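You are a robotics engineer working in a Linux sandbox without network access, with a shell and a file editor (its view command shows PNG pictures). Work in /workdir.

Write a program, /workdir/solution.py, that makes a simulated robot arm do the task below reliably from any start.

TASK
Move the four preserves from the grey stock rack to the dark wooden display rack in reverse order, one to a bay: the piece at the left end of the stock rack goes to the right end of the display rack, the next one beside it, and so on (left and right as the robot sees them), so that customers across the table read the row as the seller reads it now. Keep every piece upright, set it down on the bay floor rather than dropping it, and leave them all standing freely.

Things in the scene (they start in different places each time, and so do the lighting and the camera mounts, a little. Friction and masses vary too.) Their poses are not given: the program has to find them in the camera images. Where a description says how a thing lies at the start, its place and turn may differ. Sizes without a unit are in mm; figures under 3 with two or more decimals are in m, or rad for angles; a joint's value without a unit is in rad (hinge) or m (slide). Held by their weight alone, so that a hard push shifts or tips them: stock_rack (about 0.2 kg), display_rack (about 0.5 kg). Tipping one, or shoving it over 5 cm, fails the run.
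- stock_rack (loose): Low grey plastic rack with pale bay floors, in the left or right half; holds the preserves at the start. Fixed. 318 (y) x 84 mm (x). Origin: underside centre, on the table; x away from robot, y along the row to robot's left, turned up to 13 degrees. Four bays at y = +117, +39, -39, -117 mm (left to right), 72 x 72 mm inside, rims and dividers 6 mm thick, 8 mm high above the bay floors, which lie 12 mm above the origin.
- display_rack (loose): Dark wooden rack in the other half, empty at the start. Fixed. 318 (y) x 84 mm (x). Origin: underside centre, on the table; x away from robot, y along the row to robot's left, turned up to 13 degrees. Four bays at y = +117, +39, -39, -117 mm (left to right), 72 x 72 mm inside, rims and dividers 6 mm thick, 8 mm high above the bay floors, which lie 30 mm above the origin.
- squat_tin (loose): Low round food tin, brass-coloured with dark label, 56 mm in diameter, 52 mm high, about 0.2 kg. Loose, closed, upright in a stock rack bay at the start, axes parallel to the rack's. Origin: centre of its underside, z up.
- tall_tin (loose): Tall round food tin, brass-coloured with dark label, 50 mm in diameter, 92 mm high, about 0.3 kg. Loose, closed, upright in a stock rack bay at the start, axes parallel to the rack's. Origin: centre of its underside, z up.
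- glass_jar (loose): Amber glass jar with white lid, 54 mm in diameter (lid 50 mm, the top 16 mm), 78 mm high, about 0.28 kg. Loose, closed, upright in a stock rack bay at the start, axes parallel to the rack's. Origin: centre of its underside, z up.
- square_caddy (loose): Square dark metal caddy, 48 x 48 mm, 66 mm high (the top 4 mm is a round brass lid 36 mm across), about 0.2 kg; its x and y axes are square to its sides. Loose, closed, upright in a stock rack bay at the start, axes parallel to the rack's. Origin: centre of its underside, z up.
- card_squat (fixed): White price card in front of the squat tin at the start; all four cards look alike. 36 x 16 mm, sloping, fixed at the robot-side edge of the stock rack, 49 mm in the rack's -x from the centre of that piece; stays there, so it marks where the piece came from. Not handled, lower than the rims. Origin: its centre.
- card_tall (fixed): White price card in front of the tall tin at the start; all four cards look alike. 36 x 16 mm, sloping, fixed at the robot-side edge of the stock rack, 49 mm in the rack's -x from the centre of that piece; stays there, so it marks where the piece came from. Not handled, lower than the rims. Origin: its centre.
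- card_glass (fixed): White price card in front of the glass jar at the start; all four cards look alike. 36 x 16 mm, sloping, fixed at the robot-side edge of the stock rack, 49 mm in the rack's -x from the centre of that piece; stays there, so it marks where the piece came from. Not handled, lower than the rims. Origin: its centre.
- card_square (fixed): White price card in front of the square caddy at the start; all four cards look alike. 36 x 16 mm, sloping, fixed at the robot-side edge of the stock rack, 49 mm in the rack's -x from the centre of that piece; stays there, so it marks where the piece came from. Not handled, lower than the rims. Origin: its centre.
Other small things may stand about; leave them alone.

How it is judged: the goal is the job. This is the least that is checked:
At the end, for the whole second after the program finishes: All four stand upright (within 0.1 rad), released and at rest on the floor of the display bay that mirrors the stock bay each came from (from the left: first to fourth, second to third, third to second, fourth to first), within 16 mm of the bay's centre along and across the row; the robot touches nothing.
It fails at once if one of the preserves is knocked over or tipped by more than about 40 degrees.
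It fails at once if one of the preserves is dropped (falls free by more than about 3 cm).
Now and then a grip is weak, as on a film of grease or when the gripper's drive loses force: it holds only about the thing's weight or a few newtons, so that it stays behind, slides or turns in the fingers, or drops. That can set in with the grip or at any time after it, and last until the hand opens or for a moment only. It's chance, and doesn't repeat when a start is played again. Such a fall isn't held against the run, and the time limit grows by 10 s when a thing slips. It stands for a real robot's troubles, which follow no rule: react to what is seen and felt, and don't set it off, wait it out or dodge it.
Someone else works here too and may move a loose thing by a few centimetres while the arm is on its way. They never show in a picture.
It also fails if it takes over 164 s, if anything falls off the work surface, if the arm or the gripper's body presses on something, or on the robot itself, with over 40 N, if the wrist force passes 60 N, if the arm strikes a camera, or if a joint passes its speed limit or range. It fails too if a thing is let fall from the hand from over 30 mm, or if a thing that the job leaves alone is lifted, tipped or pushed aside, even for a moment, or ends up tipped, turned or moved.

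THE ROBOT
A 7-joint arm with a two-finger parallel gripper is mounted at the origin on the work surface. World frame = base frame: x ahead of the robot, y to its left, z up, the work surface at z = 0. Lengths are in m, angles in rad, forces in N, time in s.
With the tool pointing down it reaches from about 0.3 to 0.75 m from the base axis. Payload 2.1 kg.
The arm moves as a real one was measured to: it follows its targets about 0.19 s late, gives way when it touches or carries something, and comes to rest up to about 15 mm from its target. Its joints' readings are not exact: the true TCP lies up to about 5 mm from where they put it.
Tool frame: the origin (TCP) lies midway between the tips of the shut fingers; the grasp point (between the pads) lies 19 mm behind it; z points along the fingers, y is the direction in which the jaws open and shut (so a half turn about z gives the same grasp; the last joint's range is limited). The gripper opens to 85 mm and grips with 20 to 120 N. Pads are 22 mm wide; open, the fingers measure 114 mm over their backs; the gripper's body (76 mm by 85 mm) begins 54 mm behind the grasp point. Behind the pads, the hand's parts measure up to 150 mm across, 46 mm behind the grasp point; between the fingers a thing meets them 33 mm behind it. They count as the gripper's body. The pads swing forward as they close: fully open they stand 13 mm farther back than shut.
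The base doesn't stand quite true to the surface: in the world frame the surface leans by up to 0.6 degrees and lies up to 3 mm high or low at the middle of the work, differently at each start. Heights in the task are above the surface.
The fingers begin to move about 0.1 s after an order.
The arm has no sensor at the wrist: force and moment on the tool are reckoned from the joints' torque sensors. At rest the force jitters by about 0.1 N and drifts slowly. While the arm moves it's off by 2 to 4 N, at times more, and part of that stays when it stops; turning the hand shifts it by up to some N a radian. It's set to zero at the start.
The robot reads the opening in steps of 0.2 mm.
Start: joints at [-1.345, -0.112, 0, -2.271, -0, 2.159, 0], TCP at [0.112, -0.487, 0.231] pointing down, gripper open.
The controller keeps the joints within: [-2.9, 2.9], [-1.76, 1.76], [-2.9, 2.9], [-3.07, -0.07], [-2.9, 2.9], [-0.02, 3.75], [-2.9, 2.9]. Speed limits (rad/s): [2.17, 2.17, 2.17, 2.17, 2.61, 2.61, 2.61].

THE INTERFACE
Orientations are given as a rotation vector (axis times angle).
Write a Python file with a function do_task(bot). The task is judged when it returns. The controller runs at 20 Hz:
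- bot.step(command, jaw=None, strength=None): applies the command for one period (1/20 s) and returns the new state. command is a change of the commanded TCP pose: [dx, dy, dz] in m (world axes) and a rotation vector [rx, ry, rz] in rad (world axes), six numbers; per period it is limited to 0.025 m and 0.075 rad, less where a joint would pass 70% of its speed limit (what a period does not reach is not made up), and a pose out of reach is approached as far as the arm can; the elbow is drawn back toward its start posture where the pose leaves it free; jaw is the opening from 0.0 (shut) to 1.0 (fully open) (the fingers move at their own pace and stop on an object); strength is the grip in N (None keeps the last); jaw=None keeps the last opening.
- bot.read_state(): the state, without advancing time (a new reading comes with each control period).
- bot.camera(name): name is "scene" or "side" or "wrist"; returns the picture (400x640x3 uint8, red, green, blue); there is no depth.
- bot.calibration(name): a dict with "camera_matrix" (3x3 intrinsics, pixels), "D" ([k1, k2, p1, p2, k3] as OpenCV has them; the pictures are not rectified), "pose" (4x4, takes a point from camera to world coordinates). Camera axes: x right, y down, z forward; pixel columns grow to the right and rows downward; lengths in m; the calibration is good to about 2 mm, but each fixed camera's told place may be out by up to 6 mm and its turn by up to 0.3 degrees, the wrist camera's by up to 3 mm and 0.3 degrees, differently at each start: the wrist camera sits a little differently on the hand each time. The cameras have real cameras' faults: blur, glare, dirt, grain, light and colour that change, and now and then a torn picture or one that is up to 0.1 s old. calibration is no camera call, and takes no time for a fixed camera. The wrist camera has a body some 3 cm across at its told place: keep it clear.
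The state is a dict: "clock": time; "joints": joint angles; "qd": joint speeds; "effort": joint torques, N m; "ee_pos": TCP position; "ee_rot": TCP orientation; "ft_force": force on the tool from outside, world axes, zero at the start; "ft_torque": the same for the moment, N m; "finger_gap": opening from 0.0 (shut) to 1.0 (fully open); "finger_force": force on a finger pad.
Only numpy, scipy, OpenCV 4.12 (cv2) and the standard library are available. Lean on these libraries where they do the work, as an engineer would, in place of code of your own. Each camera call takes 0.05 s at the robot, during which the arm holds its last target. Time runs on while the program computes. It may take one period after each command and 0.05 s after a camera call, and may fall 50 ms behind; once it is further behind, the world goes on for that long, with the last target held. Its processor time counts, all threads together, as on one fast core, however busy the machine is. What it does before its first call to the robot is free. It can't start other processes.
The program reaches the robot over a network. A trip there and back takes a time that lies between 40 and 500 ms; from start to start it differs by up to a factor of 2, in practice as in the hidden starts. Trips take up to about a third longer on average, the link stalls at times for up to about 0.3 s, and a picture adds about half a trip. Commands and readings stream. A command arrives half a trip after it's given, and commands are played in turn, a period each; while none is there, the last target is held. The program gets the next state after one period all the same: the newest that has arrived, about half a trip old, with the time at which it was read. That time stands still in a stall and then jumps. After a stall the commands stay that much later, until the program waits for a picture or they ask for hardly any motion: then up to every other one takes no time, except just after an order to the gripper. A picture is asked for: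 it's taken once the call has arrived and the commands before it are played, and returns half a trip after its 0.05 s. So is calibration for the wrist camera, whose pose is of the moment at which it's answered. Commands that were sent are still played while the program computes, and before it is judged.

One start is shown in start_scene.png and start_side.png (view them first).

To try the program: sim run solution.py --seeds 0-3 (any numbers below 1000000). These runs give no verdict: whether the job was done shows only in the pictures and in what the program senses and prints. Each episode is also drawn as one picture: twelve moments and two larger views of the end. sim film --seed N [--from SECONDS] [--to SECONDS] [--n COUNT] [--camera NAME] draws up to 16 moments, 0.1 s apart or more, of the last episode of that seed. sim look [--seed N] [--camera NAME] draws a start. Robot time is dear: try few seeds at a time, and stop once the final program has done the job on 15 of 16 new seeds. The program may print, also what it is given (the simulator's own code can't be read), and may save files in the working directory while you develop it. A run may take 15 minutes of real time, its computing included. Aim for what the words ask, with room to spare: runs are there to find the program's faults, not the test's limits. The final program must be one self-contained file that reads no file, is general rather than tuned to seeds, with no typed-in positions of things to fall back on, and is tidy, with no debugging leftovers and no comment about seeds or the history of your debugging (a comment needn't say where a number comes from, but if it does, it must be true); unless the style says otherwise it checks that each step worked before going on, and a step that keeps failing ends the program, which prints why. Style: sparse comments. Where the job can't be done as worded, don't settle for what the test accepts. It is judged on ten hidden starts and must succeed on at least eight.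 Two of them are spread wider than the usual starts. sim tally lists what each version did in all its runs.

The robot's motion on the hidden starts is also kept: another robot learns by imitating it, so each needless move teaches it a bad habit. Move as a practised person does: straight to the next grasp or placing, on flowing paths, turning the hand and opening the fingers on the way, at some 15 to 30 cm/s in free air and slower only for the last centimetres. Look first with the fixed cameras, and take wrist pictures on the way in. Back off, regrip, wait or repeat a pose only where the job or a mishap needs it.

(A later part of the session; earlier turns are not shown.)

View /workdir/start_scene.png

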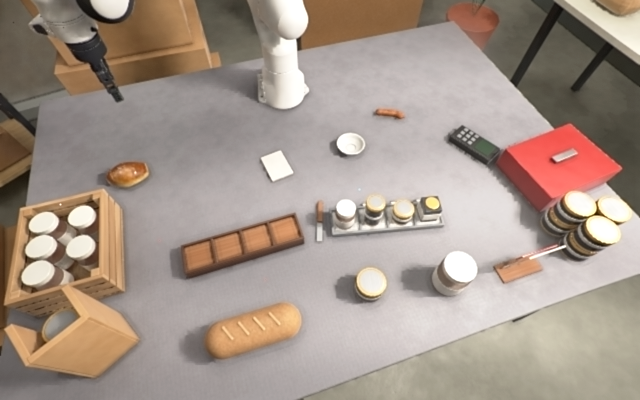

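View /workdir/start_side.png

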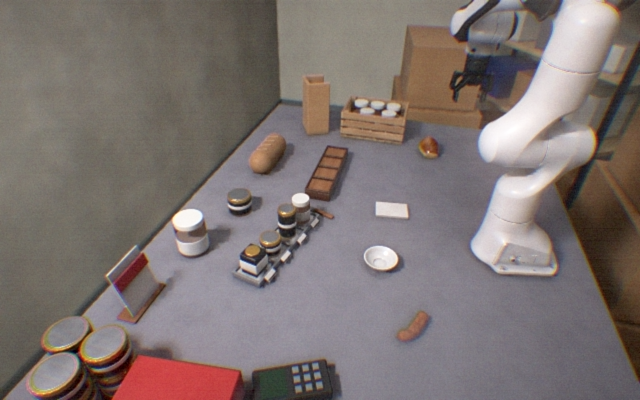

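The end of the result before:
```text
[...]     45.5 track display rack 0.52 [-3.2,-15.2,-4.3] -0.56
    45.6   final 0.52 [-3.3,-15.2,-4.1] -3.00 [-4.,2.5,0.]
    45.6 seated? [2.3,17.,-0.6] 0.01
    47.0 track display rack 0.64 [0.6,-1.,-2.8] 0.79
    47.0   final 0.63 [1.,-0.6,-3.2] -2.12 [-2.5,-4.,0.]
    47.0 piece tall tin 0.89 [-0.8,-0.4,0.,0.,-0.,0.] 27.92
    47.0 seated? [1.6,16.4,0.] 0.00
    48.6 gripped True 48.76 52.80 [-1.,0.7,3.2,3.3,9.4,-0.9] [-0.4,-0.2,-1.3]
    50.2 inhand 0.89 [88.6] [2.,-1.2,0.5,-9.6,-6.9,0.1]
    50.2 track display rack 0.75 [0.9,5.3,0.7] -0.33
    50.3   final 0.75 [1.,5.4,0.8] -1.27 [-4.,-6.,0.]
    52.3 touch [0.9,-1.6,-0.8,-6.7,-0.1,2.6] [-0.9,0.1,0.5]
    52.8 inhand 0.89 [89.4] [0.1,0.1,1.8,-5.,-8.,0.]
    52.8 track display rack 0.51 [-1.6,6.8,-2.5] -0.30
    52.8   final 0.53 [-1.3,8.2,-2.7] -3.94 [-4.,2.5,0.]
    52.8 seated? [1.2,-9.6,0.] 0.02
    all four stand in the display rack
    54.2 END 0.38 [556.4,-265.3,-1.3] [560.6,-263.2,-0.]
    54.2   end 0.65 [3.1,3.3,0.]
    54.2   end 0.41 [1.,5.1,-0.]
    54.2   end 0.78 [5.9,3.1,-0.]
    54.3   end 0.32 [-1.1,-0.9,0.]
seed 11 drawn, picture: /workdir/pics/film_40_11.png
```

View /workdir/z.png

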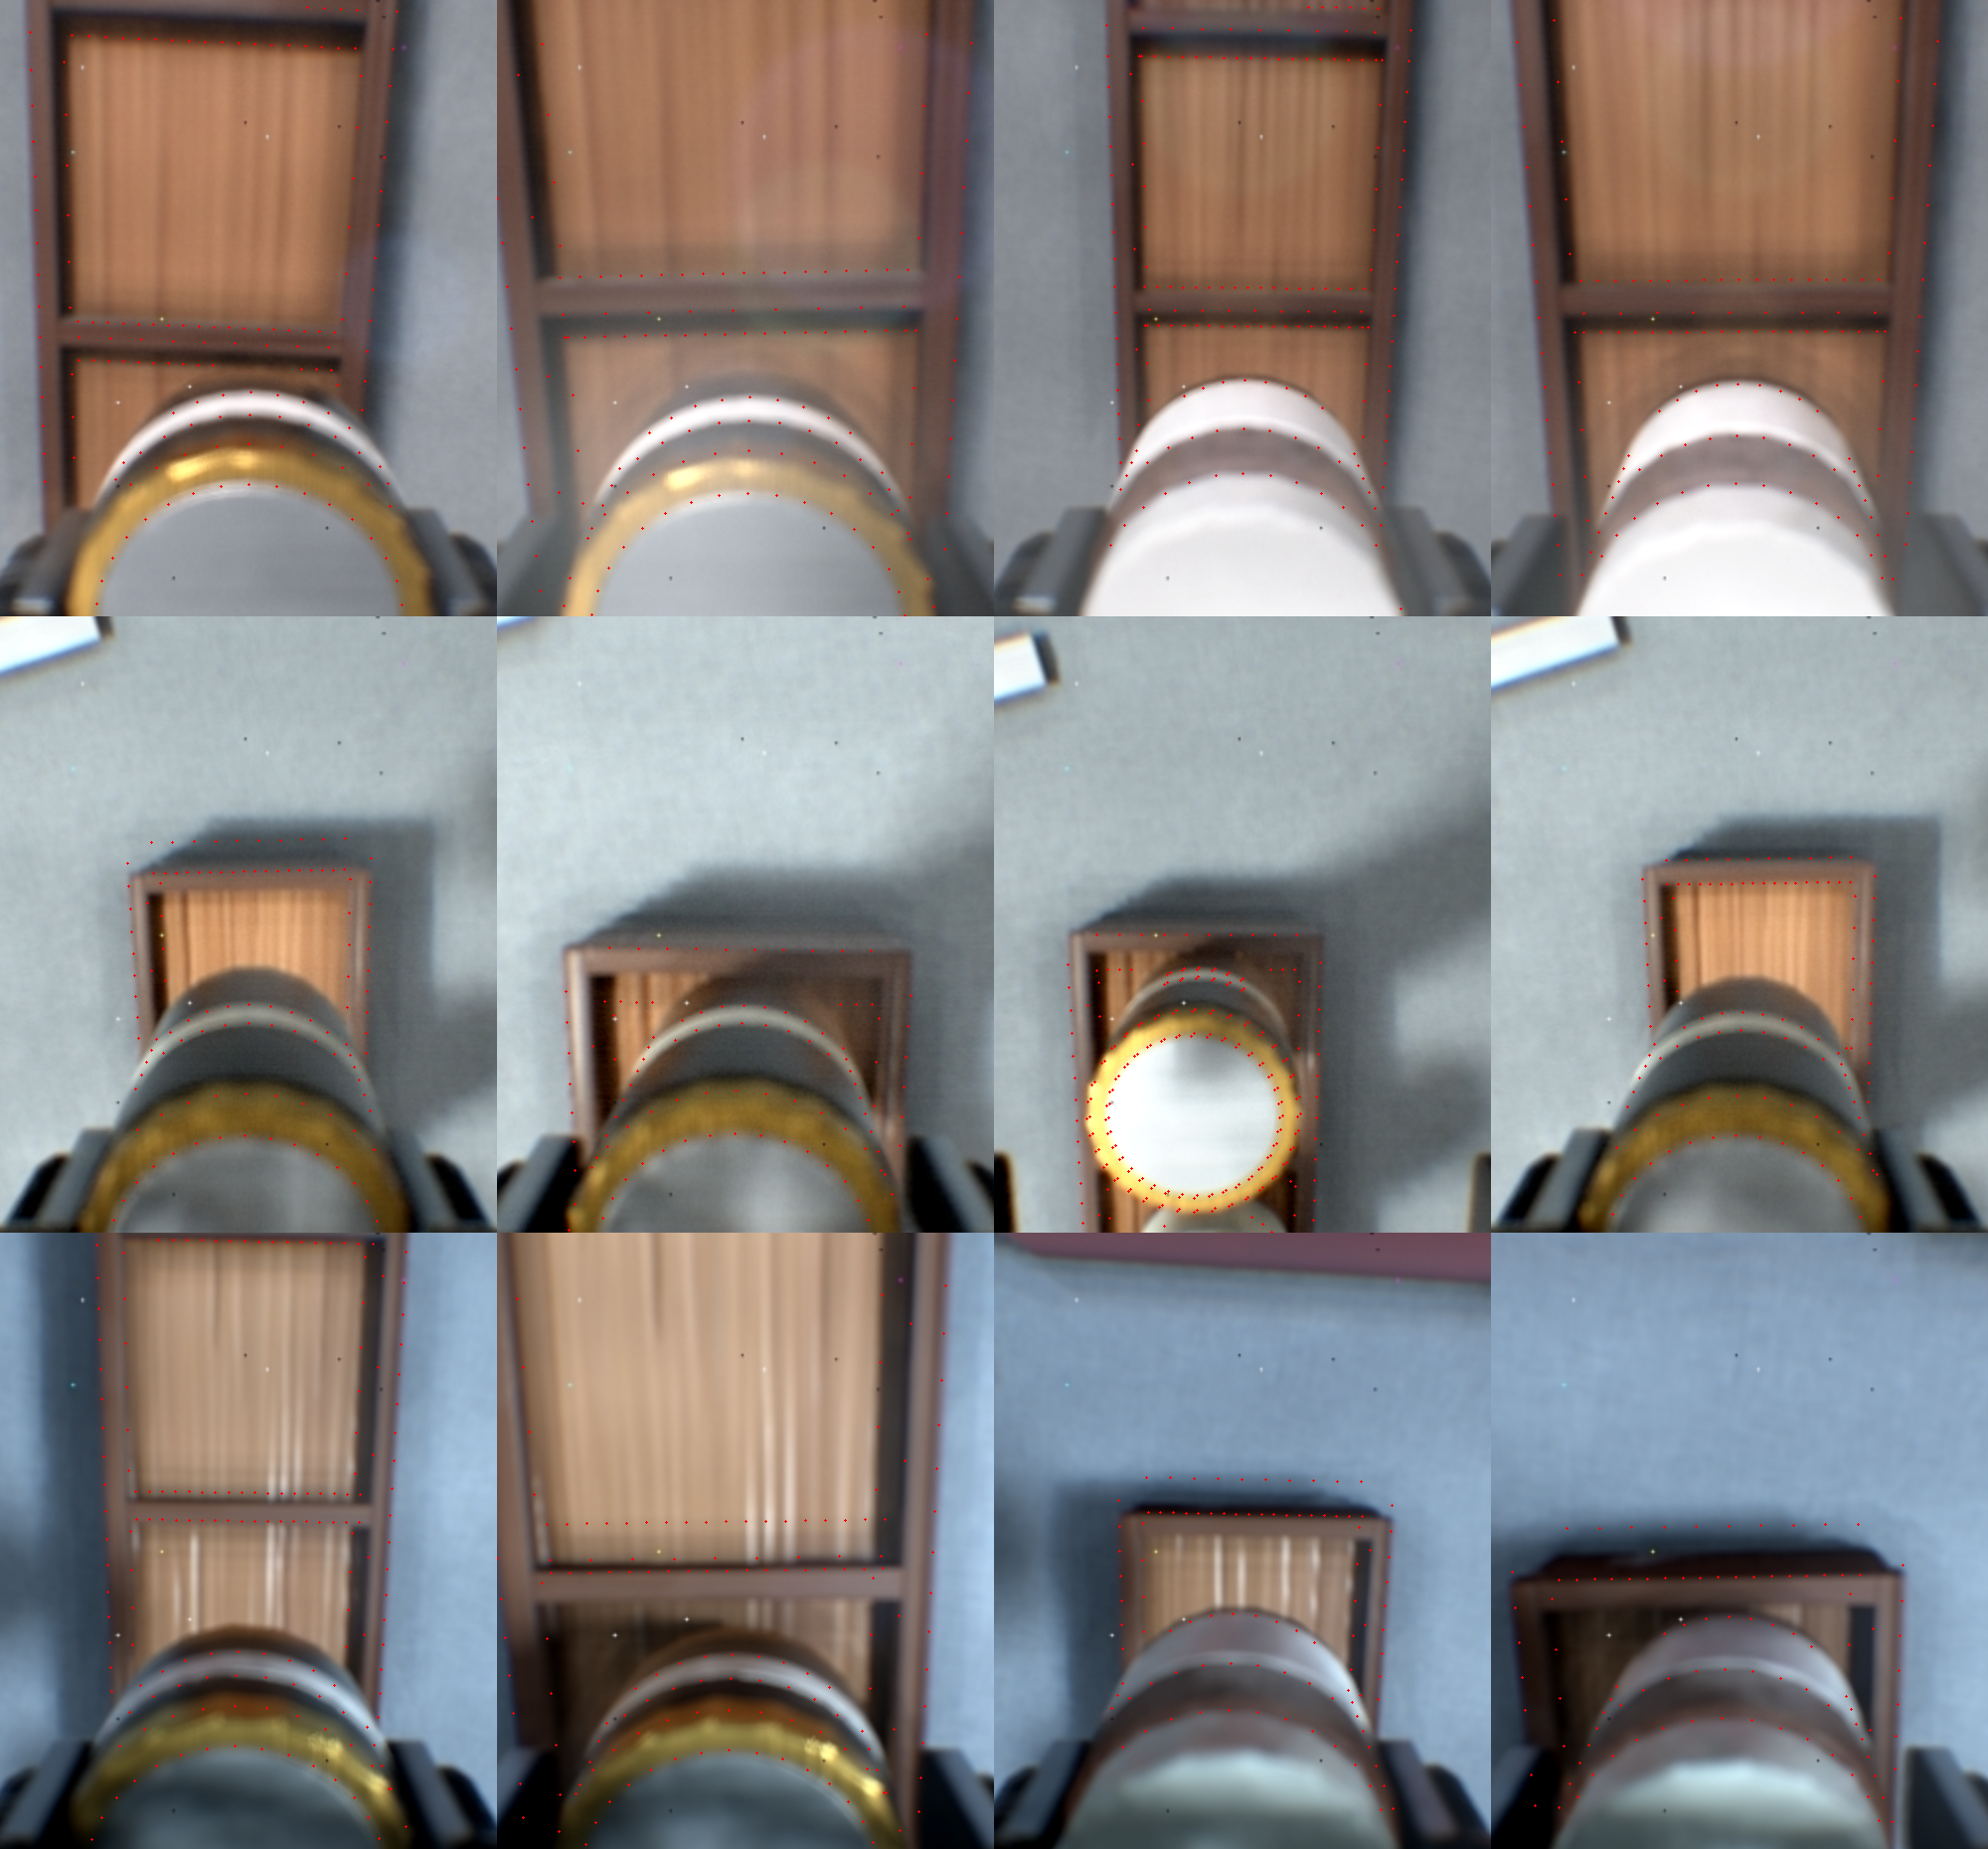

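```bash
cd /workdir; python3 - <<'E'
s=open('vis.py').read()
a=s.index("    def fit_shadows(");b=s.index("def shift_grid")
s=s[:a]+'''    def mean_tone(self, rack, points, others):
        """The mean tone over the visible ones of each row of points, and which rows have some."""
        world, eye = to_world(rack.pose, points.reshape(-1, 3)), self.pose[:3, 3]
        at = self.project(world)
        seen = self.clear(at)
        for other in others:
            seen &= ~other.hides(to_local(other.pose, eye), to_local(other.pose, world))
        seen = seen.reshape(points.shape[:2])
        tone = cv2.remap(self.tone, at.reshape(*seen.shape, 2), None, cv2.INTER_LINEAR)
        return (tone * seen[..., None]).sum(1) / np.maximum(seen.sum(1), 1)[:, None], seen.sum(1) > 2

    def divider_scores(self, rack, others, reach):
        """For shifts along the row: how well the cross rims show as stripes in the side rims' colour."""
        top = rack.floor + RIM
        ys = np.arange(-420, 421) * 0.0005
        across, seen = self.mean_tone(rack, np.stack(np.meshgrid(
            np.linspace(-0.028, 0.028, 9), ys, top), -1)[:, :, 0], others)
        sides, rim_seen = self.mean_tone(rack, np.stack(np.meshgrid(
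            [-0.04, -0.038, 0.038, 0.04], np.arange(-0.14, 0.141, 0.005), top), -1)[:, :, 0], others)
        if rim_seen.sum() < 3:
            return np.zeros(1), np.zeros(1)
        off = np.linalg.norm(across - np.median(sides[rim_seen], axis=0), axis=1)
        off = np.where(seen, off / (off + 0.2), np.nan)
        shifts = np.arange(-round(reach / 0.0005), round(reach / 0.0005) + 1)
        rims = 420 + 156 * np.arange(-2, 3)[:, None] + shifts
        stripe = np.mean([off[rims + i] for i in (-3, 0, 3)], 0)
        scores = (off[rims - 10] + off[rims + 10]) / 2 - stripe
        return shifts * 0.0005, np.nansum(scores, 0) / np.maximum(np.isfinite(scores).sum(0), 1)


'''+s[b:]
a=s.index("                # The lit floor");b=s.index("        return np.vstack(rows)\n\n    def hides(self, eye, points):\n        return blocked")
s=s[:a]+'''                z = UP * (top if (eye - a) @ out > 0 else self.floor)
                rows.append(line(a + z, b + z, out, self.inline, 0.005 if out[1] else 0.012))
'''+s[b:]
s=s.replace("        self.shade = np.zeros(3)\n","")
s=s.replace('''            z = UP * (0.0 if (eye - a) @ out > 0 else top)
            rows.append(line(a + z, b + z, out, self.outline))
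''','''            # A wall seen at a glancing angle takes on the table's colour.
            z = UP * (0.0 if (eye - a) @ out > 0.25 * eye[2] else top)
            rows.append(line(a + z, b + z, out, self.outline, 0.005 if out[1] else 0.008))
''')
open('vis.py','w').write(s)
E
cat > t7.py <<'E'
exec(open('replay.py').read());VERB=False
import io,contextlib
ims=[];ims2=[]
for sd in map(int,sys.argv[1:]):
    b=RB(sd)
    with contextlib.redirect_stdout(io.StringIO()): j=Job(b)
    d=j.display;keep=d.pose;print('seed',sd)
    for i,(n,im,s,k) in enumerate(b.w):
        loc=to_local(d.pose,s['ee_pos']);gap=s['finger_gap']*85
        if abs(loc[0])>.06 or abs(loc[1])>.16 or gap>84.5: continue
        hover=s['ee_pos'][2]>.088 and s['finger_force']>20
        b.i=i;v=j.arm.look('wrist');bay=np.argmin(np.abs(np.array(BAY_Y)-loc[1]));p=j.pieces[3-bay]
        j.in_hand=HAND_DOWN@pose_of([0,0,.037-p.kind.height]);j.find_held(v,p)
        d.pose=keep;sc=v.match([d],[p],.035 if hover else .01);e=to_local(keep,d.pose[:3,3])[1]
        sh,ss=v.divider_scores(d,[p],.038);m=ss.argmax();second=ss[np.abs(sh-sh[m])>.004].max()
        d.pose=d.pose@pose_of([0,sh[m],0])
        print('  ','hover' if hover else '     close',bay,'%.2f edge %5.1f stripe %5.1f (%.2f vs %.2f)'%(sc,e*1e3,(e+sh[m])*1e3,ss[m],second),d.pose[:3,3]*1e3)
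        im=cv2.resize(v.image,None,fx=1.5,fy=1.5)
        for y in np.arange(-2,3)*.078:
            for dy in(-.003,.003):
                for a in v.project(to_world(d.pose,[[x,y+dy,.038] for x in(-.042,-.03,-.02,.02,.03,.042)])): cv2.circle(im,tuple(np.round(a*1.5+.25).astype(int)),1,(0,255,0),-1)
        (ims if hover else ims2).append(im[90:350,350:610])
        if hover: keep=d.pose
sheet(ims,8);sheet(ims2,8,'z2.png')
E
python3 t7.py 0 1 2 3 5 7 8 9 10 11 12
```

View /workdir/z.png

```text
seed 0
   hover 3 0.75 edge -10.0 stripe  -4.5 (0.27 vs 0.10) [ 550.7 -165.6    4.7]
        close 3 0.66 edge  -5.0 stripe   0.5 (0.31 vs 0.11) [ 548.9 -165.2    1.2]
   hover 2 0.81 edge  -2.8 stripe   1.7 (0.27 vs 0.01) [ 549.3 -164.     3.3]
        close 2 0.69 edge  -6.1 stripe  -1.1 (0.18 vs 0.10) [ 548.7 -165.2    4. ]
   hover 1 0.69 edge  -1.0 stripe  -0.5 (0.20 vs 0.04) [ 547.6 -164.7    2.5]
        close 1 0.76 edge  -5.0 stripe   0.0 (0.38 vs 0.04) [ 546.2 -164.7    0.4]
   hover 0 0.49 edge  -4.2 stripe  -2.2 (0.23 vs 0.02) [ 545.5 -167.     3.3]
Traceback (most recent call last):
  File "/workdir/t7.py", line 15, in <module>
    sh,ss=v.divider_scores(d,[p],.038);m=ss.argmax();second=ss[np.abs(sh-sh[m])>.004].max()
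                                                            ~~~~~~~~~~~~~~~~~~~~~~~~~~~~~^^
ValueError: zero-size array to reduction operation maximum which has no identity
```

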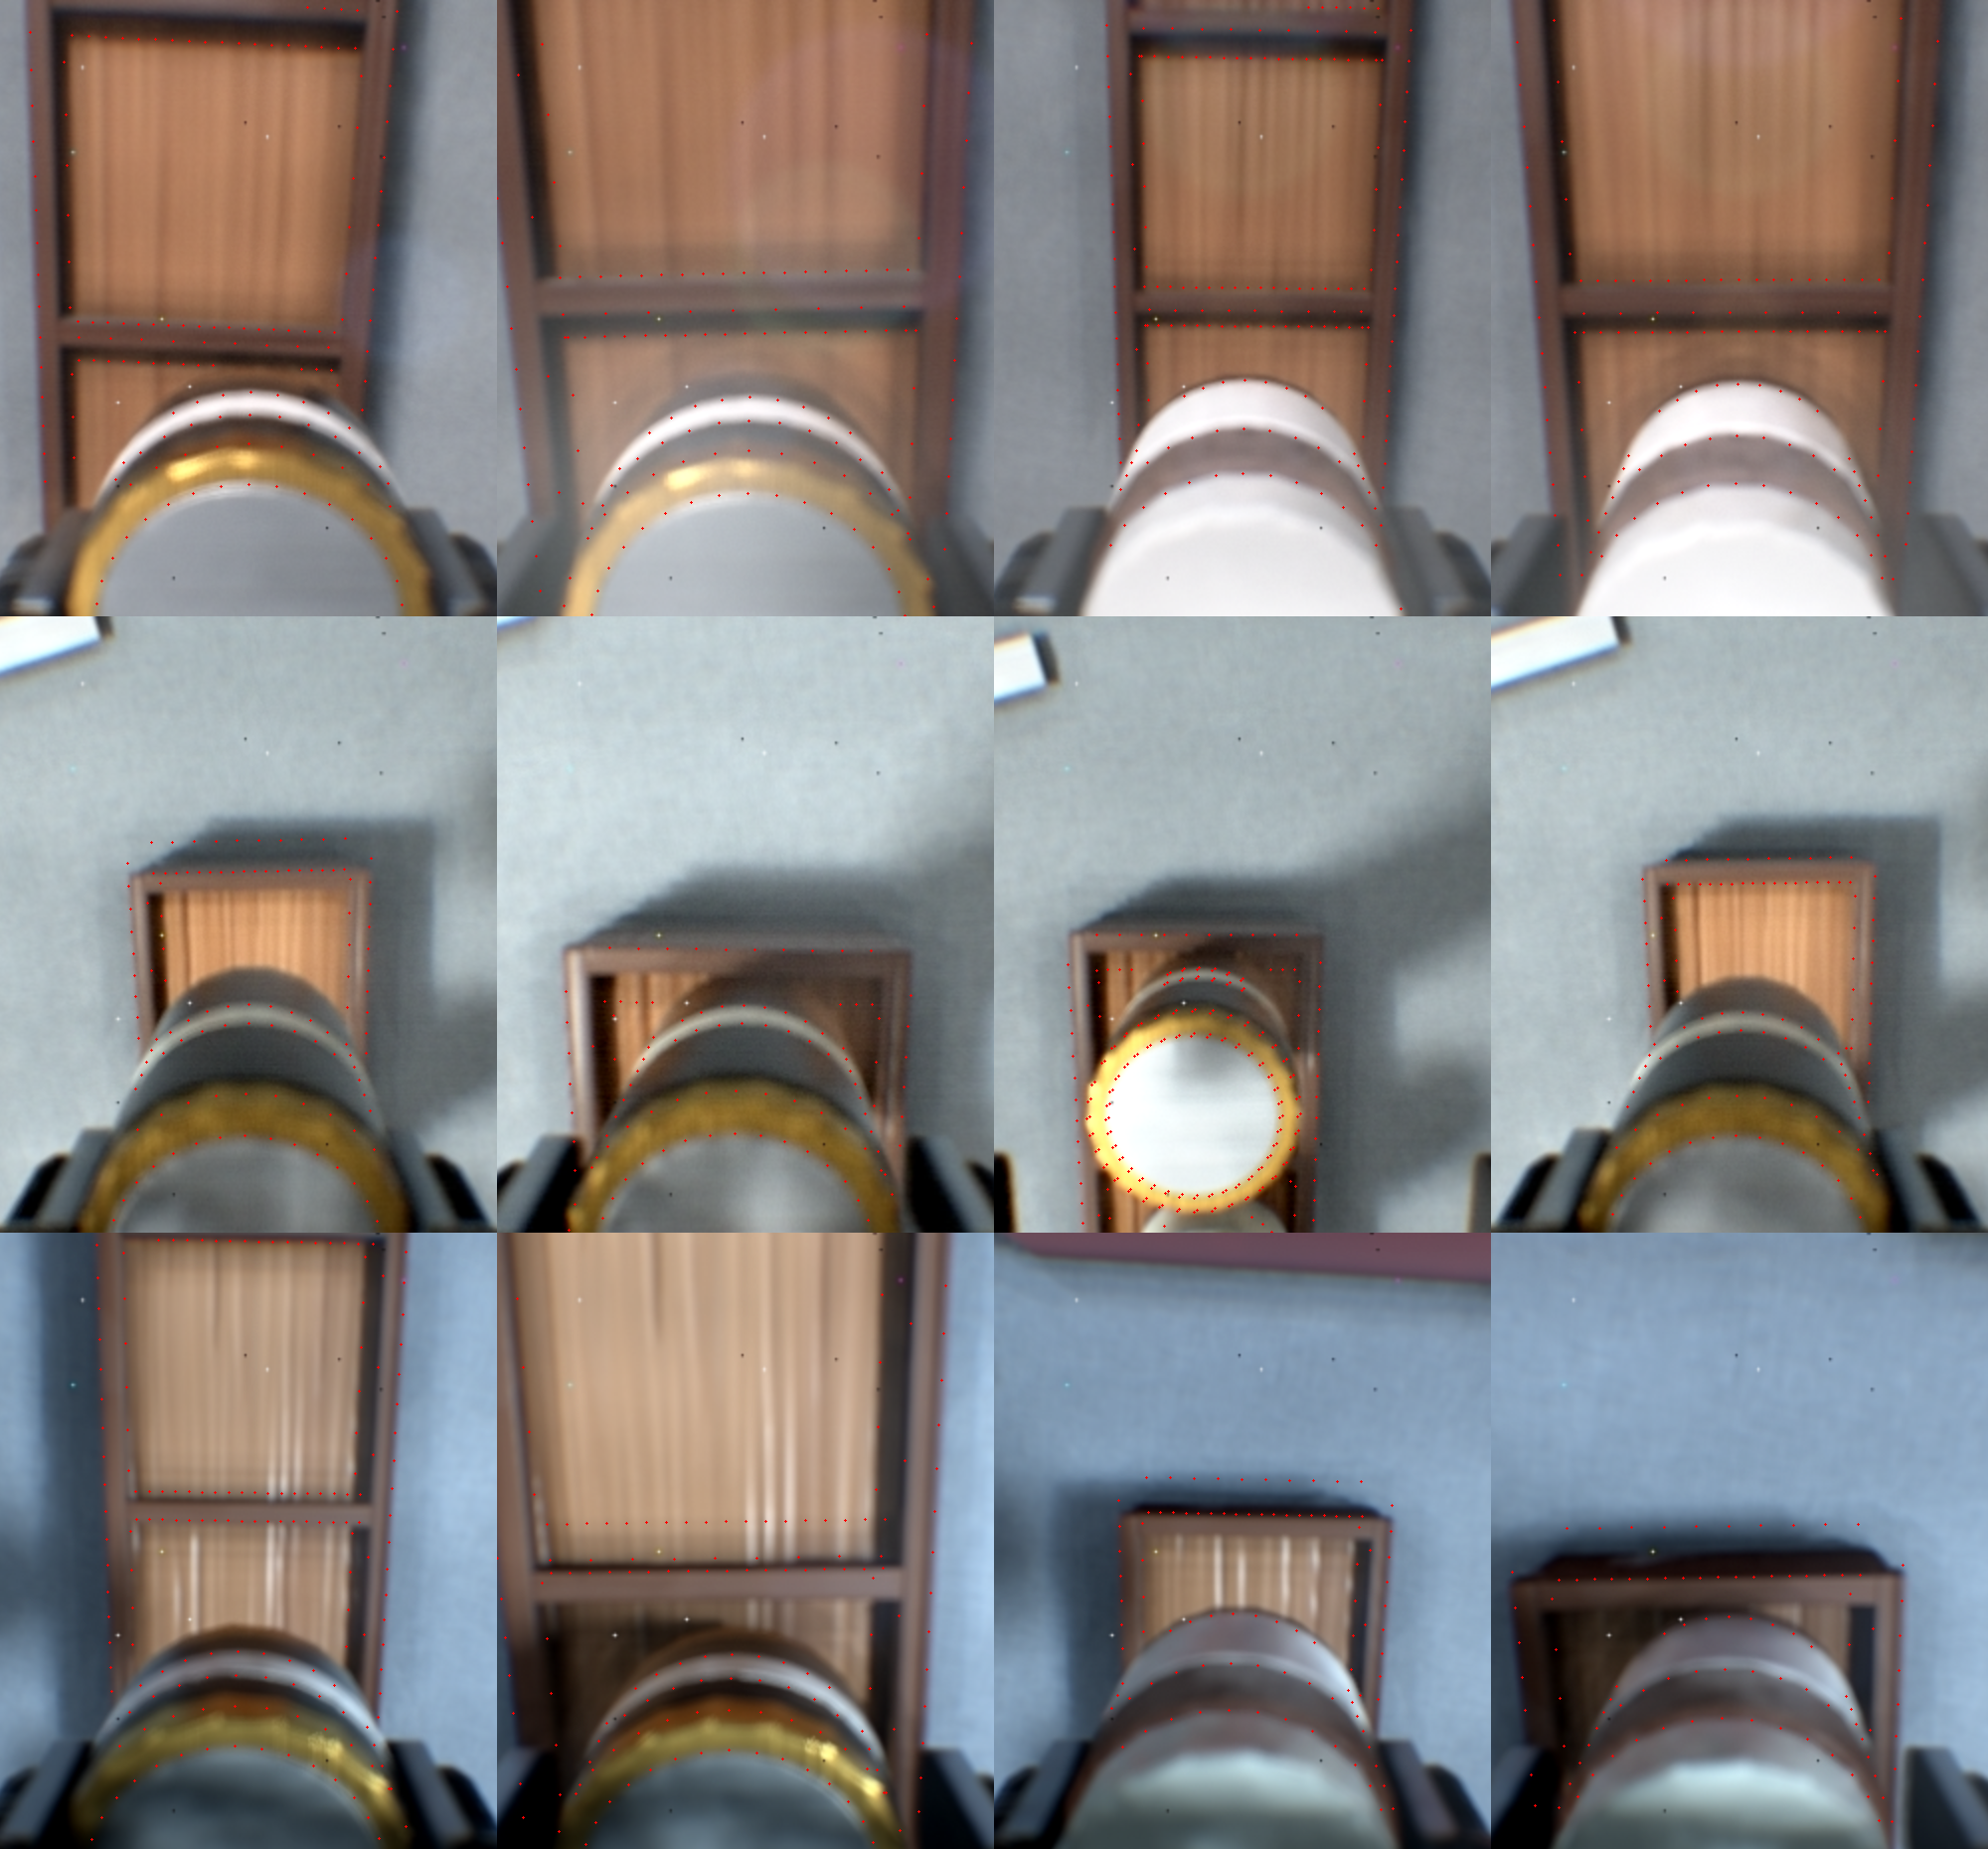

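```bash
cd /workdir; python3 - <<'E'
s=open('vis.py').read()
s=s.replace('''            z = UP * (0.0 if (eye - a) @ out > 0.25 * eye[2] else top)
            rows.append(line(a + z, b + z, out, self.outline, 0.005 if out[1] else 0.008))
''','''            facing = (eye - a) @ out / eye[2]
            if not 0.04 < facing < 0.25:
                z = UP * (0.0 if facing > 0.04 else top)
                rows.append(line(a + z, b + z, out, self.outline))
''').replace("A wall seen at a glancing angle takes on the table's colour.","A wall seen at a glancing angle has no clear edge.")
s=s.replace("np.arange(-0.14, 0.141, 0.005)","np.arange(-0.156, 0.157, 0.004)").replace("seen.sum(1) > 2","seen.sum(1) > 1")
open('vis.py','w').write(s)
E
sed -i 's/>.004\].max()/>.004].max(initial=0)/' t7.py; python3 t7.py 0 1 2 3 5 7 8 9 10 11 12
```

View /workdir/z.png

```text
seed 0
   hover 3 0.75 edge -10.0 stripe  -4.5 (0.28 vs 0.09) [ 550.7 -165.6    4.7]
        close 3 0.66 edge  -5.0 stripe   0.0 (0.31 vs 0.10) [ 549.  -165.7    1.2]
   hover 2 0.80 edge  -2.8 stripe   1.7 (0.27 vs 0.01) [ 549.3 -164.     3. ]
        close 2 0.69 edge  -6.1 stripe  -1.1 (0.18 vs 0.10) [ 548.7 -165.1    4. ]
   hover 1 0.68 edge  -3.5 stripe  -0.5 (0.21 vs 0.03) [ 547.5 -164.6    4. ]
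        close 1 0.75 edge  -4.8 stripe   0.2 (0.36 vs 0.03) [ 546.2 -164.6    0.4]
   hover 0 0.89 edge  -4.7 stripe  -2.7 (0.21 vs 0.02) [ 545.7 -167.5    0.3]
        close 0 0.72 edge  -1.4 stripe  -1.4 (0.21 vs 0.07) [ 544.4 -168.9    1. ]
seed 1
   hover 3 0.70 edge  -2.0 stripe  -1.0 (0.24 vs 0.00) [635.5 306.7   0.2]
        close 3 0.67 edge   1.3 stripe   1.8 (0.30 vs 0.01) [633.5 308.6  -3.6]
   hover 2 0.72 edge  -0.0 stripe   0.5 (0.28 vs 0.00) [633.7 307.3   0.8]
   hover 1 0.69 edge   1.1 stripe   1.1 (0.30 vs 0.00) [632.2 308.4   2.5]
        close 1 0.70 edge   1.5 stripe   1.5 (0.30 vs 0.00) [628.7 310.2  -4.4]
   hover 0 0.76 edge  -1.0 stripe   0.0 (0.37 vs 0.00) [631.3 308.5   2. ]
        close 0 0.61 edge   1.1 stripe   4.1 (0.25 vs 0.07) [627.  312.9  -3.9]
seed 2
   hover 3 0.74 edge -14.1 stripe  -9.1 (0.28 vs 0.10) [ 666.8 -153.9    1.7]
   hover 3 0.81 edge  -7.2 stripe  -1.7 (0.23 vs 0.19) [ 664.5 -155.1    1.3]
   hover 2 0.83 edge  -1.5 stripe   4.0 (0.28 vs 0.11) [ 664.9 -151.2   -1.6]
   hover 1 0.82 edge  -6.0 stripe   0.0 (0.32 vs 0.06) [ 663.6 -150.9   -0.2]
        close 1 0.72 edge  -7.4 stripe  -1.4 (0.36 vs 0.01) [ 660.5 -151.6   -6.8]
   hover 0 0.86 edge  -7.6 stripe  -4.6 (0.27 vs 0.00) [ 660.8 -154.9   -1.2]
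        close 0 0.82 edge  -2.3 stripe   2.7 (0.25 vs 0.05) [ 659.1 -151.8   -4.2]
seed 3
   hover 3 0.75 edge  18.6 stripe  23.6 (0.28 vs 0.08) [471.2 301.   -6.6]
        close 3 0.55 edge  -5.6 stripe   2.4 (0.36 vs 0.10) [472.2 303.3   0.7]
   hover 2 0.65 edge  -2.5 stripe   1.5 (0.33 vs 0.04) [472.  302.3   1.3]
        close 2 0.54 edge  -6.9 stripe   0.1 (0.31 vs 0.02) [469.9 302.8  -0.9]
   hover 1 0.65 edge  -3.2 stripe  -0.7 (0.25 vs 0.01) [470.7 301.9   3.3]
        close 1 0.51 edge  -1.5 stripe   2.0 (0.26 vs 0.04) [468.6 304.3   1.3]
   hover 0 0.82 edge  -3.4 stripe  -0.9 (0.25 vs 0.03) [467.9 301.5  -1.4]
        close 0 0.63 edge  -0.3 stripe   1.2 (0.18 vs 0.04) [466.2 303.    0.3]
seed 5
   hover 3 0.72 edge   0.2 stripe   1.2 (0.31 vs 0.00) [564.9 331.8   0.6]
        close 3 0.65 edge   1.2 stripe   2.7 (0.26 vs 0.01) [562.9 335.   -1.1]
   hover 2 0.75 edge   1.5 stripe   3.0 (0.27 vs 0.00) [563.3 335.3   2.1]
        close 2 0.61 edge  -1.0 stripe  -0.0 (0.22 vs 0.08) [560.8 335.9   0.8]
   hover 1 0.83 edge  -1.4 stripe   1.1 (0.24 vs 0.09) [562.6 336.6   3.9]
        close 1 0.69 edge  -1.5 stripe   0.0 (0.28 vs 0.04) [560.  337.2   0.2]
   hover 0 0.90 edge  -1.9 stripe  -0.9 (0.30 vs 0.01) [558.4 336.6   1.1]
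        close 0 0.64 edge  -0.3 stripe   5.2 (0.15 vs 0.10) [557.5 342.1  -0.1]
seed 7
   hover 3 0.69 edge -11.2 stripe -11.7 (0.21 vs 0.13) [630.9 331.9   5. ]
        close 3 0.66 edge   5.0 stripe   6.5 (0.22 vs 0.08) [627.9 338.1   5. ]
   hover 2 0.61 edge   2.8 stripe   2.3 (0.26 vs 0.01) [630.2 334.2  -0.3]
        close 2 0.60 edge   2.1 stripe   0.1 (0.18 vs 0.08) [626.6 333.9   3.1]
   hover 1 0.60 edge   2.7 stripe   3.2 (0.26 vs 0.02) [627.5 337.1   6. ]
        close 1 0.60 edge   5.6 stripe  -1.9 (0.14 vs 0.12) [624.2 334.8   7.9]
   hover 0 0.77 edge   4.3 stripe  -1.7 (0.21 vs 0.00) [625.8 335.1   6.8]
        close 0 0.59 edge   7.3 stripe  -3.2 (0.10 vs 0.05) [622.2 331.5   4.3]
seed 8
   hover 3 0.60 edge  12.0 stripe   6.5 (0.15 vs 0.11) [ 621.1 -200.4    1.2]
   hover 2 0.48 edge   1.3 stripe   7.8 (0.15 vs 0.14) [ 618.7 -192.4   -1. ]
        close 2 0.63 edge  -2.9 stripe  -0.4 (0.11 vs 0.10) [ 617.3 -192.7   -1.4]
   hover 1 0.70 edge   1.9 stripe   2.9 (0.16 vs 0.13) [ 618.1 -189.4    1. ]
   hover 0 0.78 edge  -1.0 stripe  -7.0 (0.22 vs 0.01) [ 615.1 -196.1   -1.5]
        close 0 0.61 edge   4.9 stripe -11.1 (0.09 vs 0.06) [ 610.9 -206.9   -4.9]
seed 9
   hover 3 0.70 edge -18.7 stripe -13.7 (0.29 vs 0.06) [655.9 210.7  -1.3]
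   hover 2 0.79 edge  -5.0 stripe  -1.0 (0.20 vs 0.10) [654.4 209.5  -2.1]
   hover 1 0.67 edge  -2.8 stripe   0.7 (0.24 vs 0.04) [652.9 209.9  -0.8]
        close 1 0.60 edge   0.2 stripe   4.2 (0.23 vs 0.10) [650.2 213.7  -0.3]
   hover 0 0.84 edge  -3.2 stripe   0.3 (0.25 vs 0.07) [651.1 209.9  -1.8]
        close 0 0.80 edge   0.4 stripe  -0.1 (0.19 vs 0.09) [649.6 209.6  -2.3]
seed 10
   hover 3 0.69 edge -10.1 stripe  -5.1 (0.24 vs 0.04) [ 493.9 -285.8   -8.9]
        close 3 0.67 edge  -7.5 stripe  -2.5 (0.40 vs 0.00) [ 492.4 -288.5   -0.1]
        close 3 0.62 edge  -5.6 stripe  -0.6 (0.40 vs 0.00) [ 490.1 -286.9   -4.8]
   hover 2 0.79 edge  -4.4 stripe   0.1 (0.33 vs 0.00) [ 490.7 -286.1   -0.2]
        close 2 0.72 edge  -4.9 stripe  -0.4 (0.46 vs 0.03) [ 489.4 -286.6   -0.6]
   hover 1 0.75 edge  -1.5 stripe  -0.5 (0.32 vs 0.00) [ 488.6 -286.9   -2.1]
        close 1 0.64 edge  -3.5 stripe   1.0 (0.40 vs 0.01) [ 487.9 -286.    -0.2]
   hover 0 0.89 edge  -4.1 stripe  -0.6 (0.37 vs 0.00) [ 487.3 -287.7    0.5]
        close 0 0.76 edge  -3.7 stripe  -0.7 (0.29 vs 0.02) [ 487.2 -288.4    0.9]
seed 11
   hover 3 0.59 edge  -4.0 stripe  -5.0 (0.13 vs 0.02) [ 568.5 -269.4    0.8]
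        close 3 0.56 edge   0.4 stripe  -2.6 (0.14 vs 0.01) [ 566.  -271.5   -2.2]
   hover 2 0.60 edge   1.1 stripe   0.6 (0.15 vs 0.10) [ 566.7 -268.4   -0.6]
        close 2 0.53 edge   1.0 stripe  -1.0 (0.13 vs 0.02) [ 564.7 -269.1   -0.4]
   hover 1 0.58 edge   1.1 stripe  -0.4 (0.18 vs 0.12) [ 565.6 -268.6   -1.8]
        close 1 0.51 edge   6.5 stripe  -0.5 (0.21 vs 0.02) [ 562.3 -268.5   -1.9]
   hover 0 0.69 edge   0.7 stripe   2.2 (0.23 vs 0.02) [ 565.4 -266.3   -1.5]
        close 0 0.45 edge   5.1 stripe   0.6 (0.12 vs 0.04) [ 562.8 -265.2   -3.2]
   hover 0 0.69 edge   4.2 stripe  -1.8 (0.31 vs 0.02) [ 562.7 -267.7   -4.8]
        close 0 0.55 edge   5.5 stripe   1.0 (0.23 vs 0.04) [ 561.8 -266.5   -4.2]
seed 12
   hover 3 0.67 edge   3.1 stripe   1.1 (0.15 vs 0.04) [569.6 320.5   1.4]
        close 3 0.65 edge   2.4 stripe   2.4 (0.29 vs 0.04) [567.  323.5  -1.9]
   hover 2 0.61 edge   0.4 stripe   1.4 (0.18 vs 0.03) [569.1 322.1  -0.8]
        close 2 0.72 edge   1.3 stripe   0.3 (0.20 vs 0.03) [566.8 322.8   0.7]
   hover 1 0.68 edge  -1.4 stripe  -0.9 (0.23 vs 0.02) [567.4 321.5   1.9]
        close 1 0.70 edge   3.5 stripe   1.5 (0.12 vs 0.07) [563.8 323.7   2. ]
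   hover 0 0.82 edge  -0.7 stripe   1.8 (0.32 vs 0.01) [566.5 323.4  -0.4]
        close 0 0.73 edge   1.8 stripe   0.8 (0.27 vs 0.01) [562.1 325.1   1.8]
        close 0 0.71 edge   1.0 stripe  -0.5 (0.24 vs 0.01) [561.9 323.8   1.3]
```

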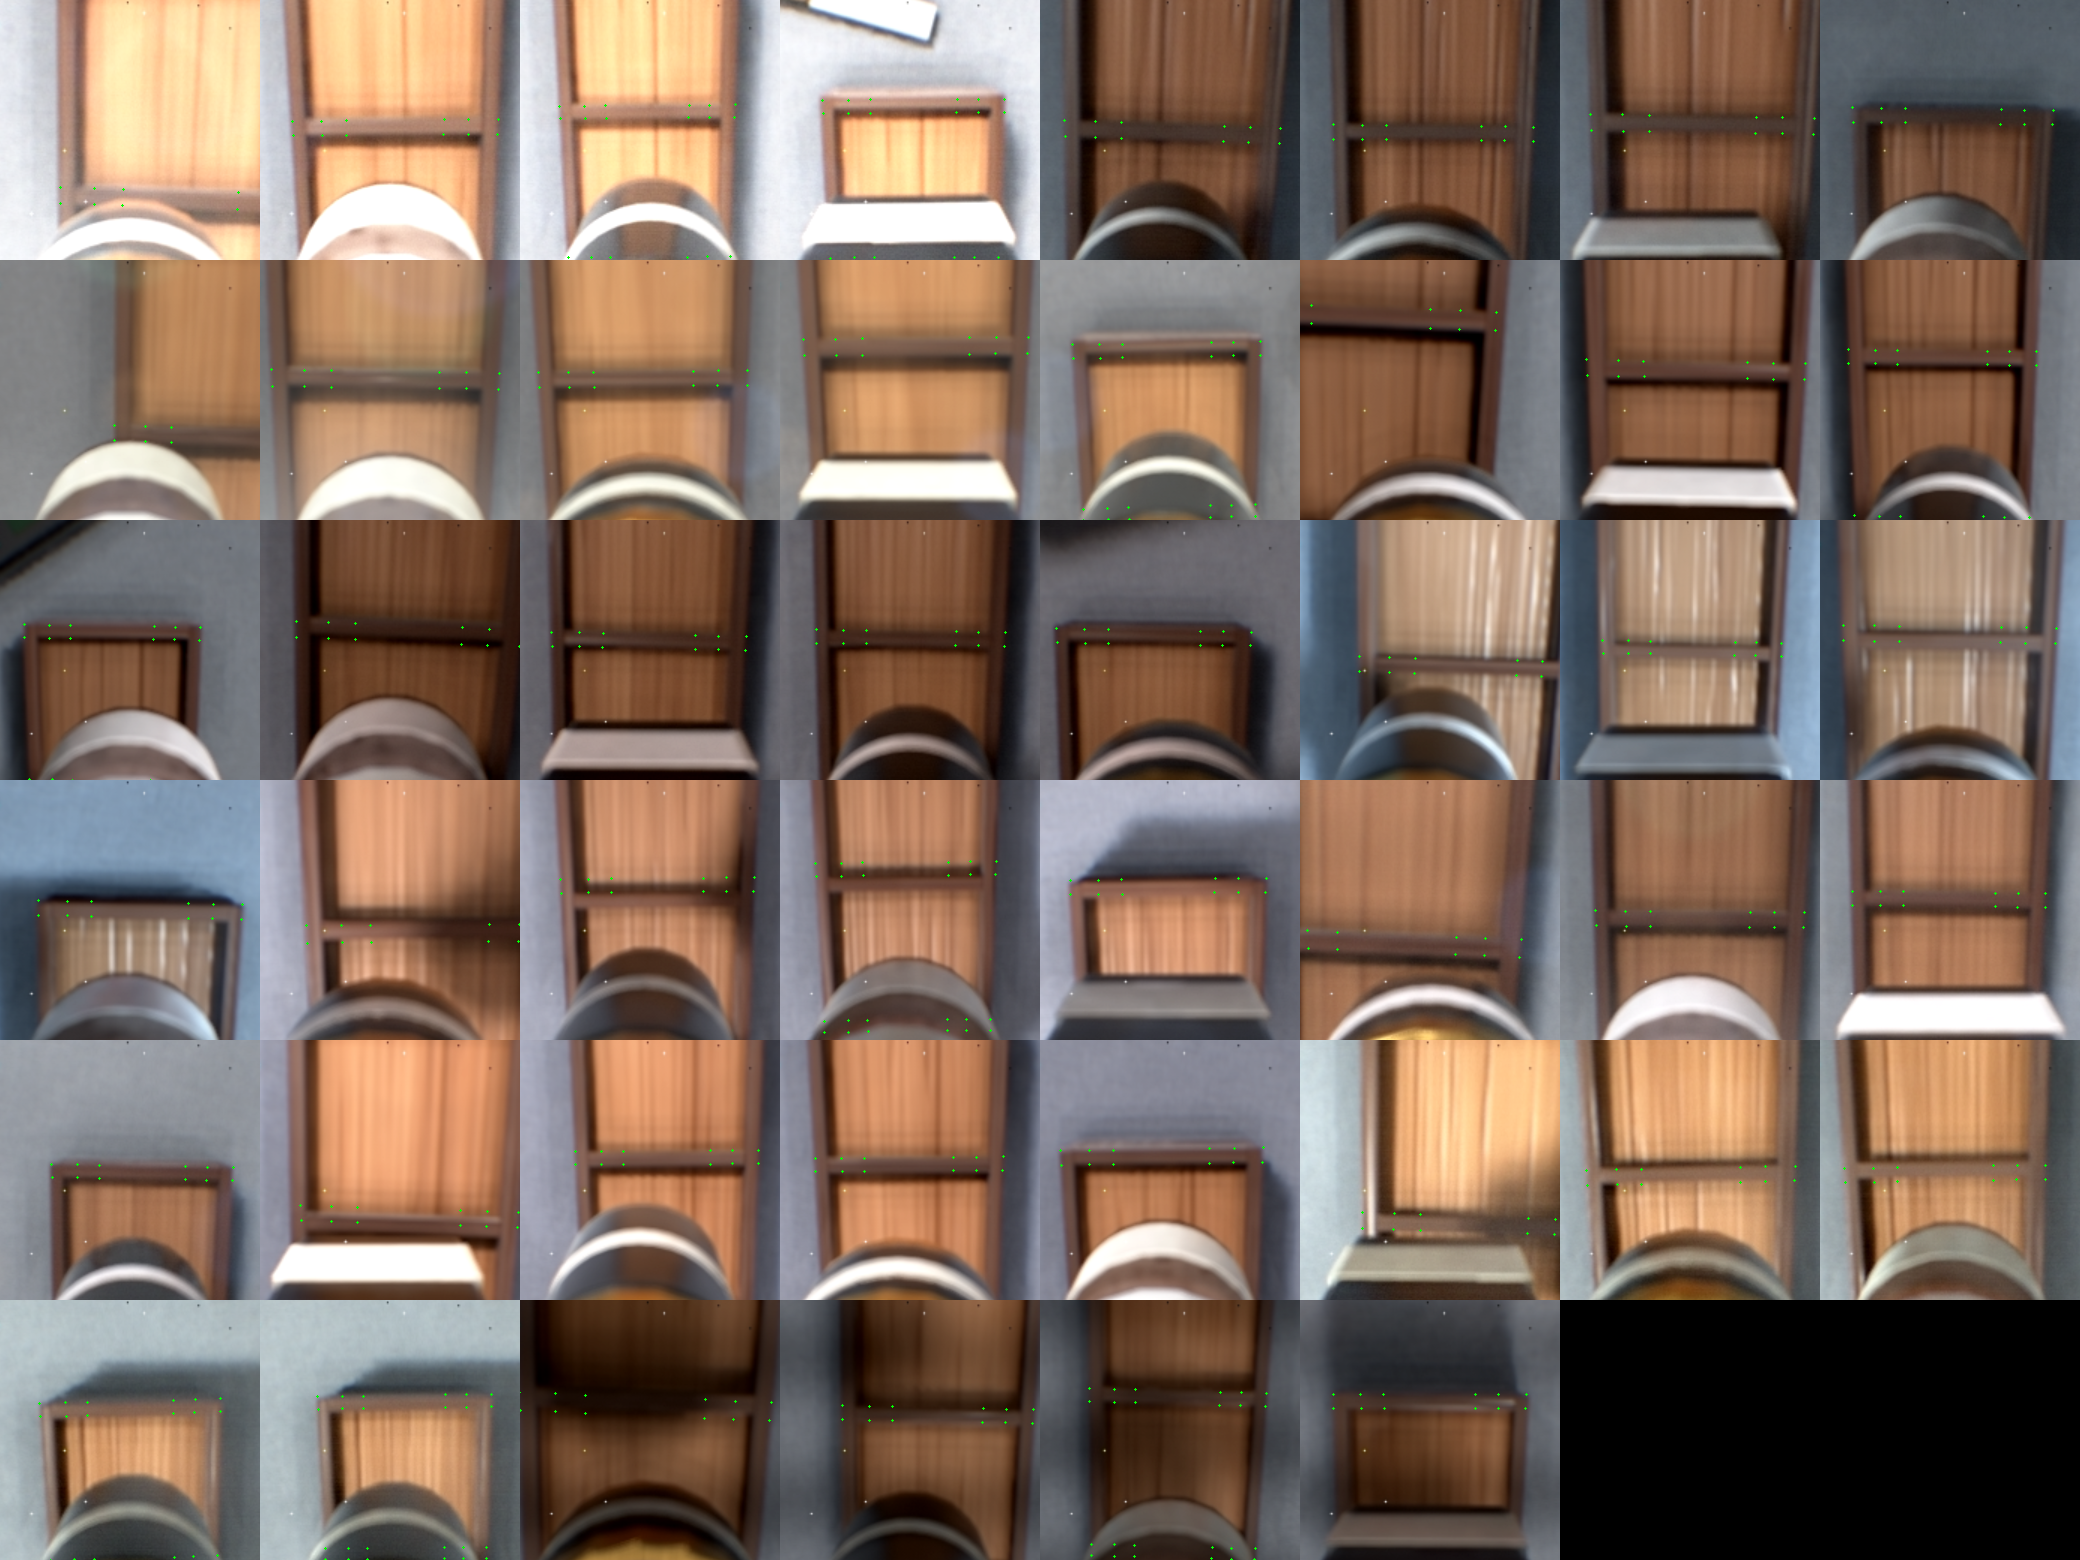

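```bash
cd /workdir; python3 - <<'E'
s=open('vis.py').read()
a=s.index("    def mean_tone(");b=s.index("def shift_grid")
s=s[:a]+'''    def colours(self, rack, xs, ys, others):
        """Colours on a grid (y by x) level with a rack's rims; NaN where it is hidden."""
        grid = np.stack(np.meshgrid(xs, ys, rack.floor + RIM), -1)
        points, eye = to_world(rack.pose, grid.reshape(-1, 3)), self.pose[:3, 3]
        at = self.project(points)
        seen = self.clear(at)
        for other in others:
            seen &= ~other.hides(to_local(other.pose, eye), to_local(other.pose, points))
        colours = cv2.remap(self.colour, at[None], None, cv2.INTER_LINEAR)[0]
        return np.where(seen[:, None], colours, np.nan).reshape(len(ys), len(xs), 3)

    def divider_scores(self, rack, others, reach):
        """For shifts along the row: how well the cross rims show as stripes in the side rims' colour."""
        cell = 0.0005
        ys = np.arange(-420, 421) * cell
        shifts = np.arange(-round(reach / cell), round(reach / cell) + 1)
        sides = self.colours(rack, [-0.04, -0.038, 0.038, 0.04], np.arange(-39, 40) * 0.004, others)
        if np.isnan(sides).all():
            return shifts * cell, 0.0 * shifts
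        across = self.colours(rack, np.linspace(-0.028, 0.028, 9), ys, others)
        unlike = np.linalg.norm(across - np.nanmedian(sides, axis=(0, 1)), axis=2)
        unlike = np.ma.masked_invalid(unlike / (unlike + 0.2))
        rims = 420 + 156 * np.arange(-2, 3)[:, None] + shifts
        scores = (unlike[rims - 10] + unlike[rims + 10]) / 2 - sum(unlike[rims + i] for i in ROWS) / len(ROWS)
        return shifts * cell, scores.sum((0, 2)).filled(0) / np.maximum(scores.count((0, 2)), 5)


'''+s[b:]
s=s.replace('''        self.tone = cv2.transform(smooth, np.array([[0.18, 0.33, 0.09], [0.9, 0.1, -1.0]]) / grey)
''','''        self.colour = cv2.transform(smooth, BRIGHT_WARM_YELLOW / grey)
        self.tone = self.colour[..., :2].copy()
''').replace("# Expected step","BRIGHT_WARM_YELLOW = np.array([[0.18, 0.33, 0.09], [0.9, 0.1, -1.0], [0.0, 1.5, -1.5]])\nROWS=(-3,0,3)\n# Expected step")
open('vis.py','w').write(s)
E
cat > t8.py <<'E'
exec(open('replay.py').read());VERB=False
import io,contextlib,copy
C=[]
for sd in (0,1,2,3,5,7,8,9,10,11,12):
    b=RB(sd)
    with contextlib.redirect_stdout(io.StringIO()): j=Job(b)
    d=j.display;keep=d.pose
    for i,(n,im,s,k) in enumerate(b.w):
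        loc=to_local(d.pose,s['ee_pos']);gap=s['finger_gap']*85
        if abs(loc[0])>.06 or abs(loc[1])>.16 or gap>84.5: continue
        hover=s['ee_pos'][2]>.088 and s['finger_force']>20
        b.i=i;v=j.arm.look('wrist');bay=np.argmin(np.abs(np.array(BAY_Y)-loc[1]));p=j.pieces[3-bay]
        j.in_hand=HAND_DOWN@pose_of([0,0,.037-p.kind.height]);j.find_held(v,p)
        d.pose=keep;sc=v.match([d],[p],.035 if hover else .01)
        sh,ss=v.divider_scores(d,[p],.012);d.pose=d.pose@pose_of([0,sh[ss.argmax()],0])
        if sd==8 and bay<3: d.pose[1,3]=-.1955
        if hover: keep=d.pose
        elif sd in(5,7) and bay<2: d.pose[1,3]=keep[1,3]+.001
        C.append((sd,bay,hover,v,copy.deepcopy(d),copy.deepcopy(p),v.colour.copy()))
for w in ([1,1,0],[1,1,1],[1,1,2],[2,1,1],[2,1,2],[2,.5,1],[1,.5,.5]):
  for ROWS in ((-3,0,3),(-4,-2,0,2,4)):
    r=[]
    for sd,bay,h,v,d,p,c in C:
        v.colour=c*np.float32(w);sh,ss=v.divider_scores(d,[p],.014);r.append((h,ss[abs(sh)<=.002].max()-ss[abs(sh)>.0035].max(),sh[ss.argmax()]*1e3,sd,bay))
    r=np.array(r);H=r[r[:,0]==1];K=r[r[:,0]==0]
    print(w,len(ROWS),'hover margins',np.sort(H[:,1])[:6]*100,'err',np.sort(abs(H[:,2]))[-4:],'close',np.sort(K[:,1])[:5]*100,np.sort(abs(K[:,2]))[-4:],H[H[:,1].argsort()[:3],3:].astype(int).tolist())
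E
python3 t8.py
```

```text
[1, 1, 0] 3 hover margins [-2.6  0.7  3.   4.4  5.2  5.4] err [1.  2.5 3.  6. ] close [-14.3  -6.9  -3.8   2.7   2.8] [2.5 3.5 4.5 4.5] [[8, 1], [7, 3], [8, 2]]
[1, 1, 0] 5 hover margins [-1.8  1.2  3.   4.3  4.4  4.8] err [1.  2.5 2.5 6. ] close [-13.9  -6.1  -4.    2.    2.3] [2.5 4.  4.5 4.5] [[8, 1], [7, 3], [8, 2]]
[1, 1, 1] 3 hover margins [0.1 0.5 5.5 6.4 6.9 7. ] err [0.5 0.5 1.5 2.5] close [-16.9  -6.9  -6.2   2.5   4.3] [2.  4.5 4.5 5. ] [[8, 2], [8, 1], [7, 3]]
[1, 1, 1] 5 hover margins [-0.   0.9  5.7  6.1  6.4  6.6] err [0.5 1.5 2.  2.5] close [-16.3  -6.1  -6.1   1.9   3.8] [2.  4.5 4.5 5. ] [[8, 2], [8, 1], [7, 3]]
[1, 1, 2] 3 hover margins [-2.8  2.8  5.2  6.3  8.5  9.1] err [1.5 1.5 2.  5. ] close [-18.6  -9.1  -7.    2.5   3.9] [2.5 4.5 4.5 5. ] [[8, 2], [8, 1], [8, 3]]
[1, 1, 2] 5 hover margins [-2.8  2.8  4.7  6.5  7.6  8.6] err [1.5 1.5 2.  5. ] close [-17.   -8.7  -6.2   2.    4.1] [2.5 4.  4.5 5. ] [[8, 2], [8, 1], [8, 3]]
[2, 1, 1] 3 hover margins [-2.4  1.4  3.4  7.3  8.4  8.9] err [1.5 2.  2.5 5. ] close [-10.6 -10.5   0.7   0.8   0.9] [2.5 3.  4.5 5. ] [[8, 2], [12, 3], [7, 3]]
[2, 1, 1] 5 hover margins [-2.7  1.4  3.7  6.5  8.1  8.2] err [1.5 2.  2.5 5. ] close [-10.8 -10.   -0.4   0.8   0.9] [2.5 3.5 4.5 5. ] [[8, 2], [12, 3], [7, 3]]
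[2, 1, 2] 3 hover margins [-3.8  4.4  5.   7.6  7.7  8. ] err [1.5 2.  2.  5. ] close [-13.2 -10.6  -1.5   2.9   6.2] [3. 4. 5. 5.] [[8, 2], [12, 3], [11, 2]]
[2, 1, 2] 5 hover margins [-3.8  4.3  4.6  7.7  7.7  7.8] err [1.5 2.  2.  5. ] close [-12.4 -10.4  -0.3   2.7   2.8] [3.5 4.5 4.5 5. ] [[8, 2], [12, 3], [11, 2]]
[2, 0.5, 1] 3 hover margins [-5.3 -0.2  3.8  7.9  8.3  8.9] err [2.  2.5 5.  6.5] close [-14.4  -9.7  -3.7  -2.9  -0.7] [ 5.  9. 10. 12.] [[8, 2], [12, 3], [7, 3]]
[2, 0.5, 1] 5 hover margins [-5.5 -0.3  3.8  7.2  7.4  8.2] err [2.  2.5 5.  6.5] close [-14.8  -9.1  -3.4  -2.5  -2.1] [ 5.  5.  9. 12.] [[8, 2], [12, 3], [7, 3]]
[1, 0.5, 0.5] 3 hover margins [-1.5  1.1  2.   6.   6.4  7.1] err [1.5 2.  2.5 5. ] close [-11.8  -9.5  -0.4   0.1   0.4] [ 3.   5.   5.  11.5] [[8, 2], [12, 3], [7, 3]]
[1, 0.5, 0.5] 5 hover margins [-1.7  1.1  2.2  5.8  5.9  6.3] err [1.5 2.  2.5 5. ] close [-11.1  -9.8  -1.1  -0.2   0.7] [ 3.5  4.5  5.  11.5] [[8, 2], [12, 3], [7, 3]]
```

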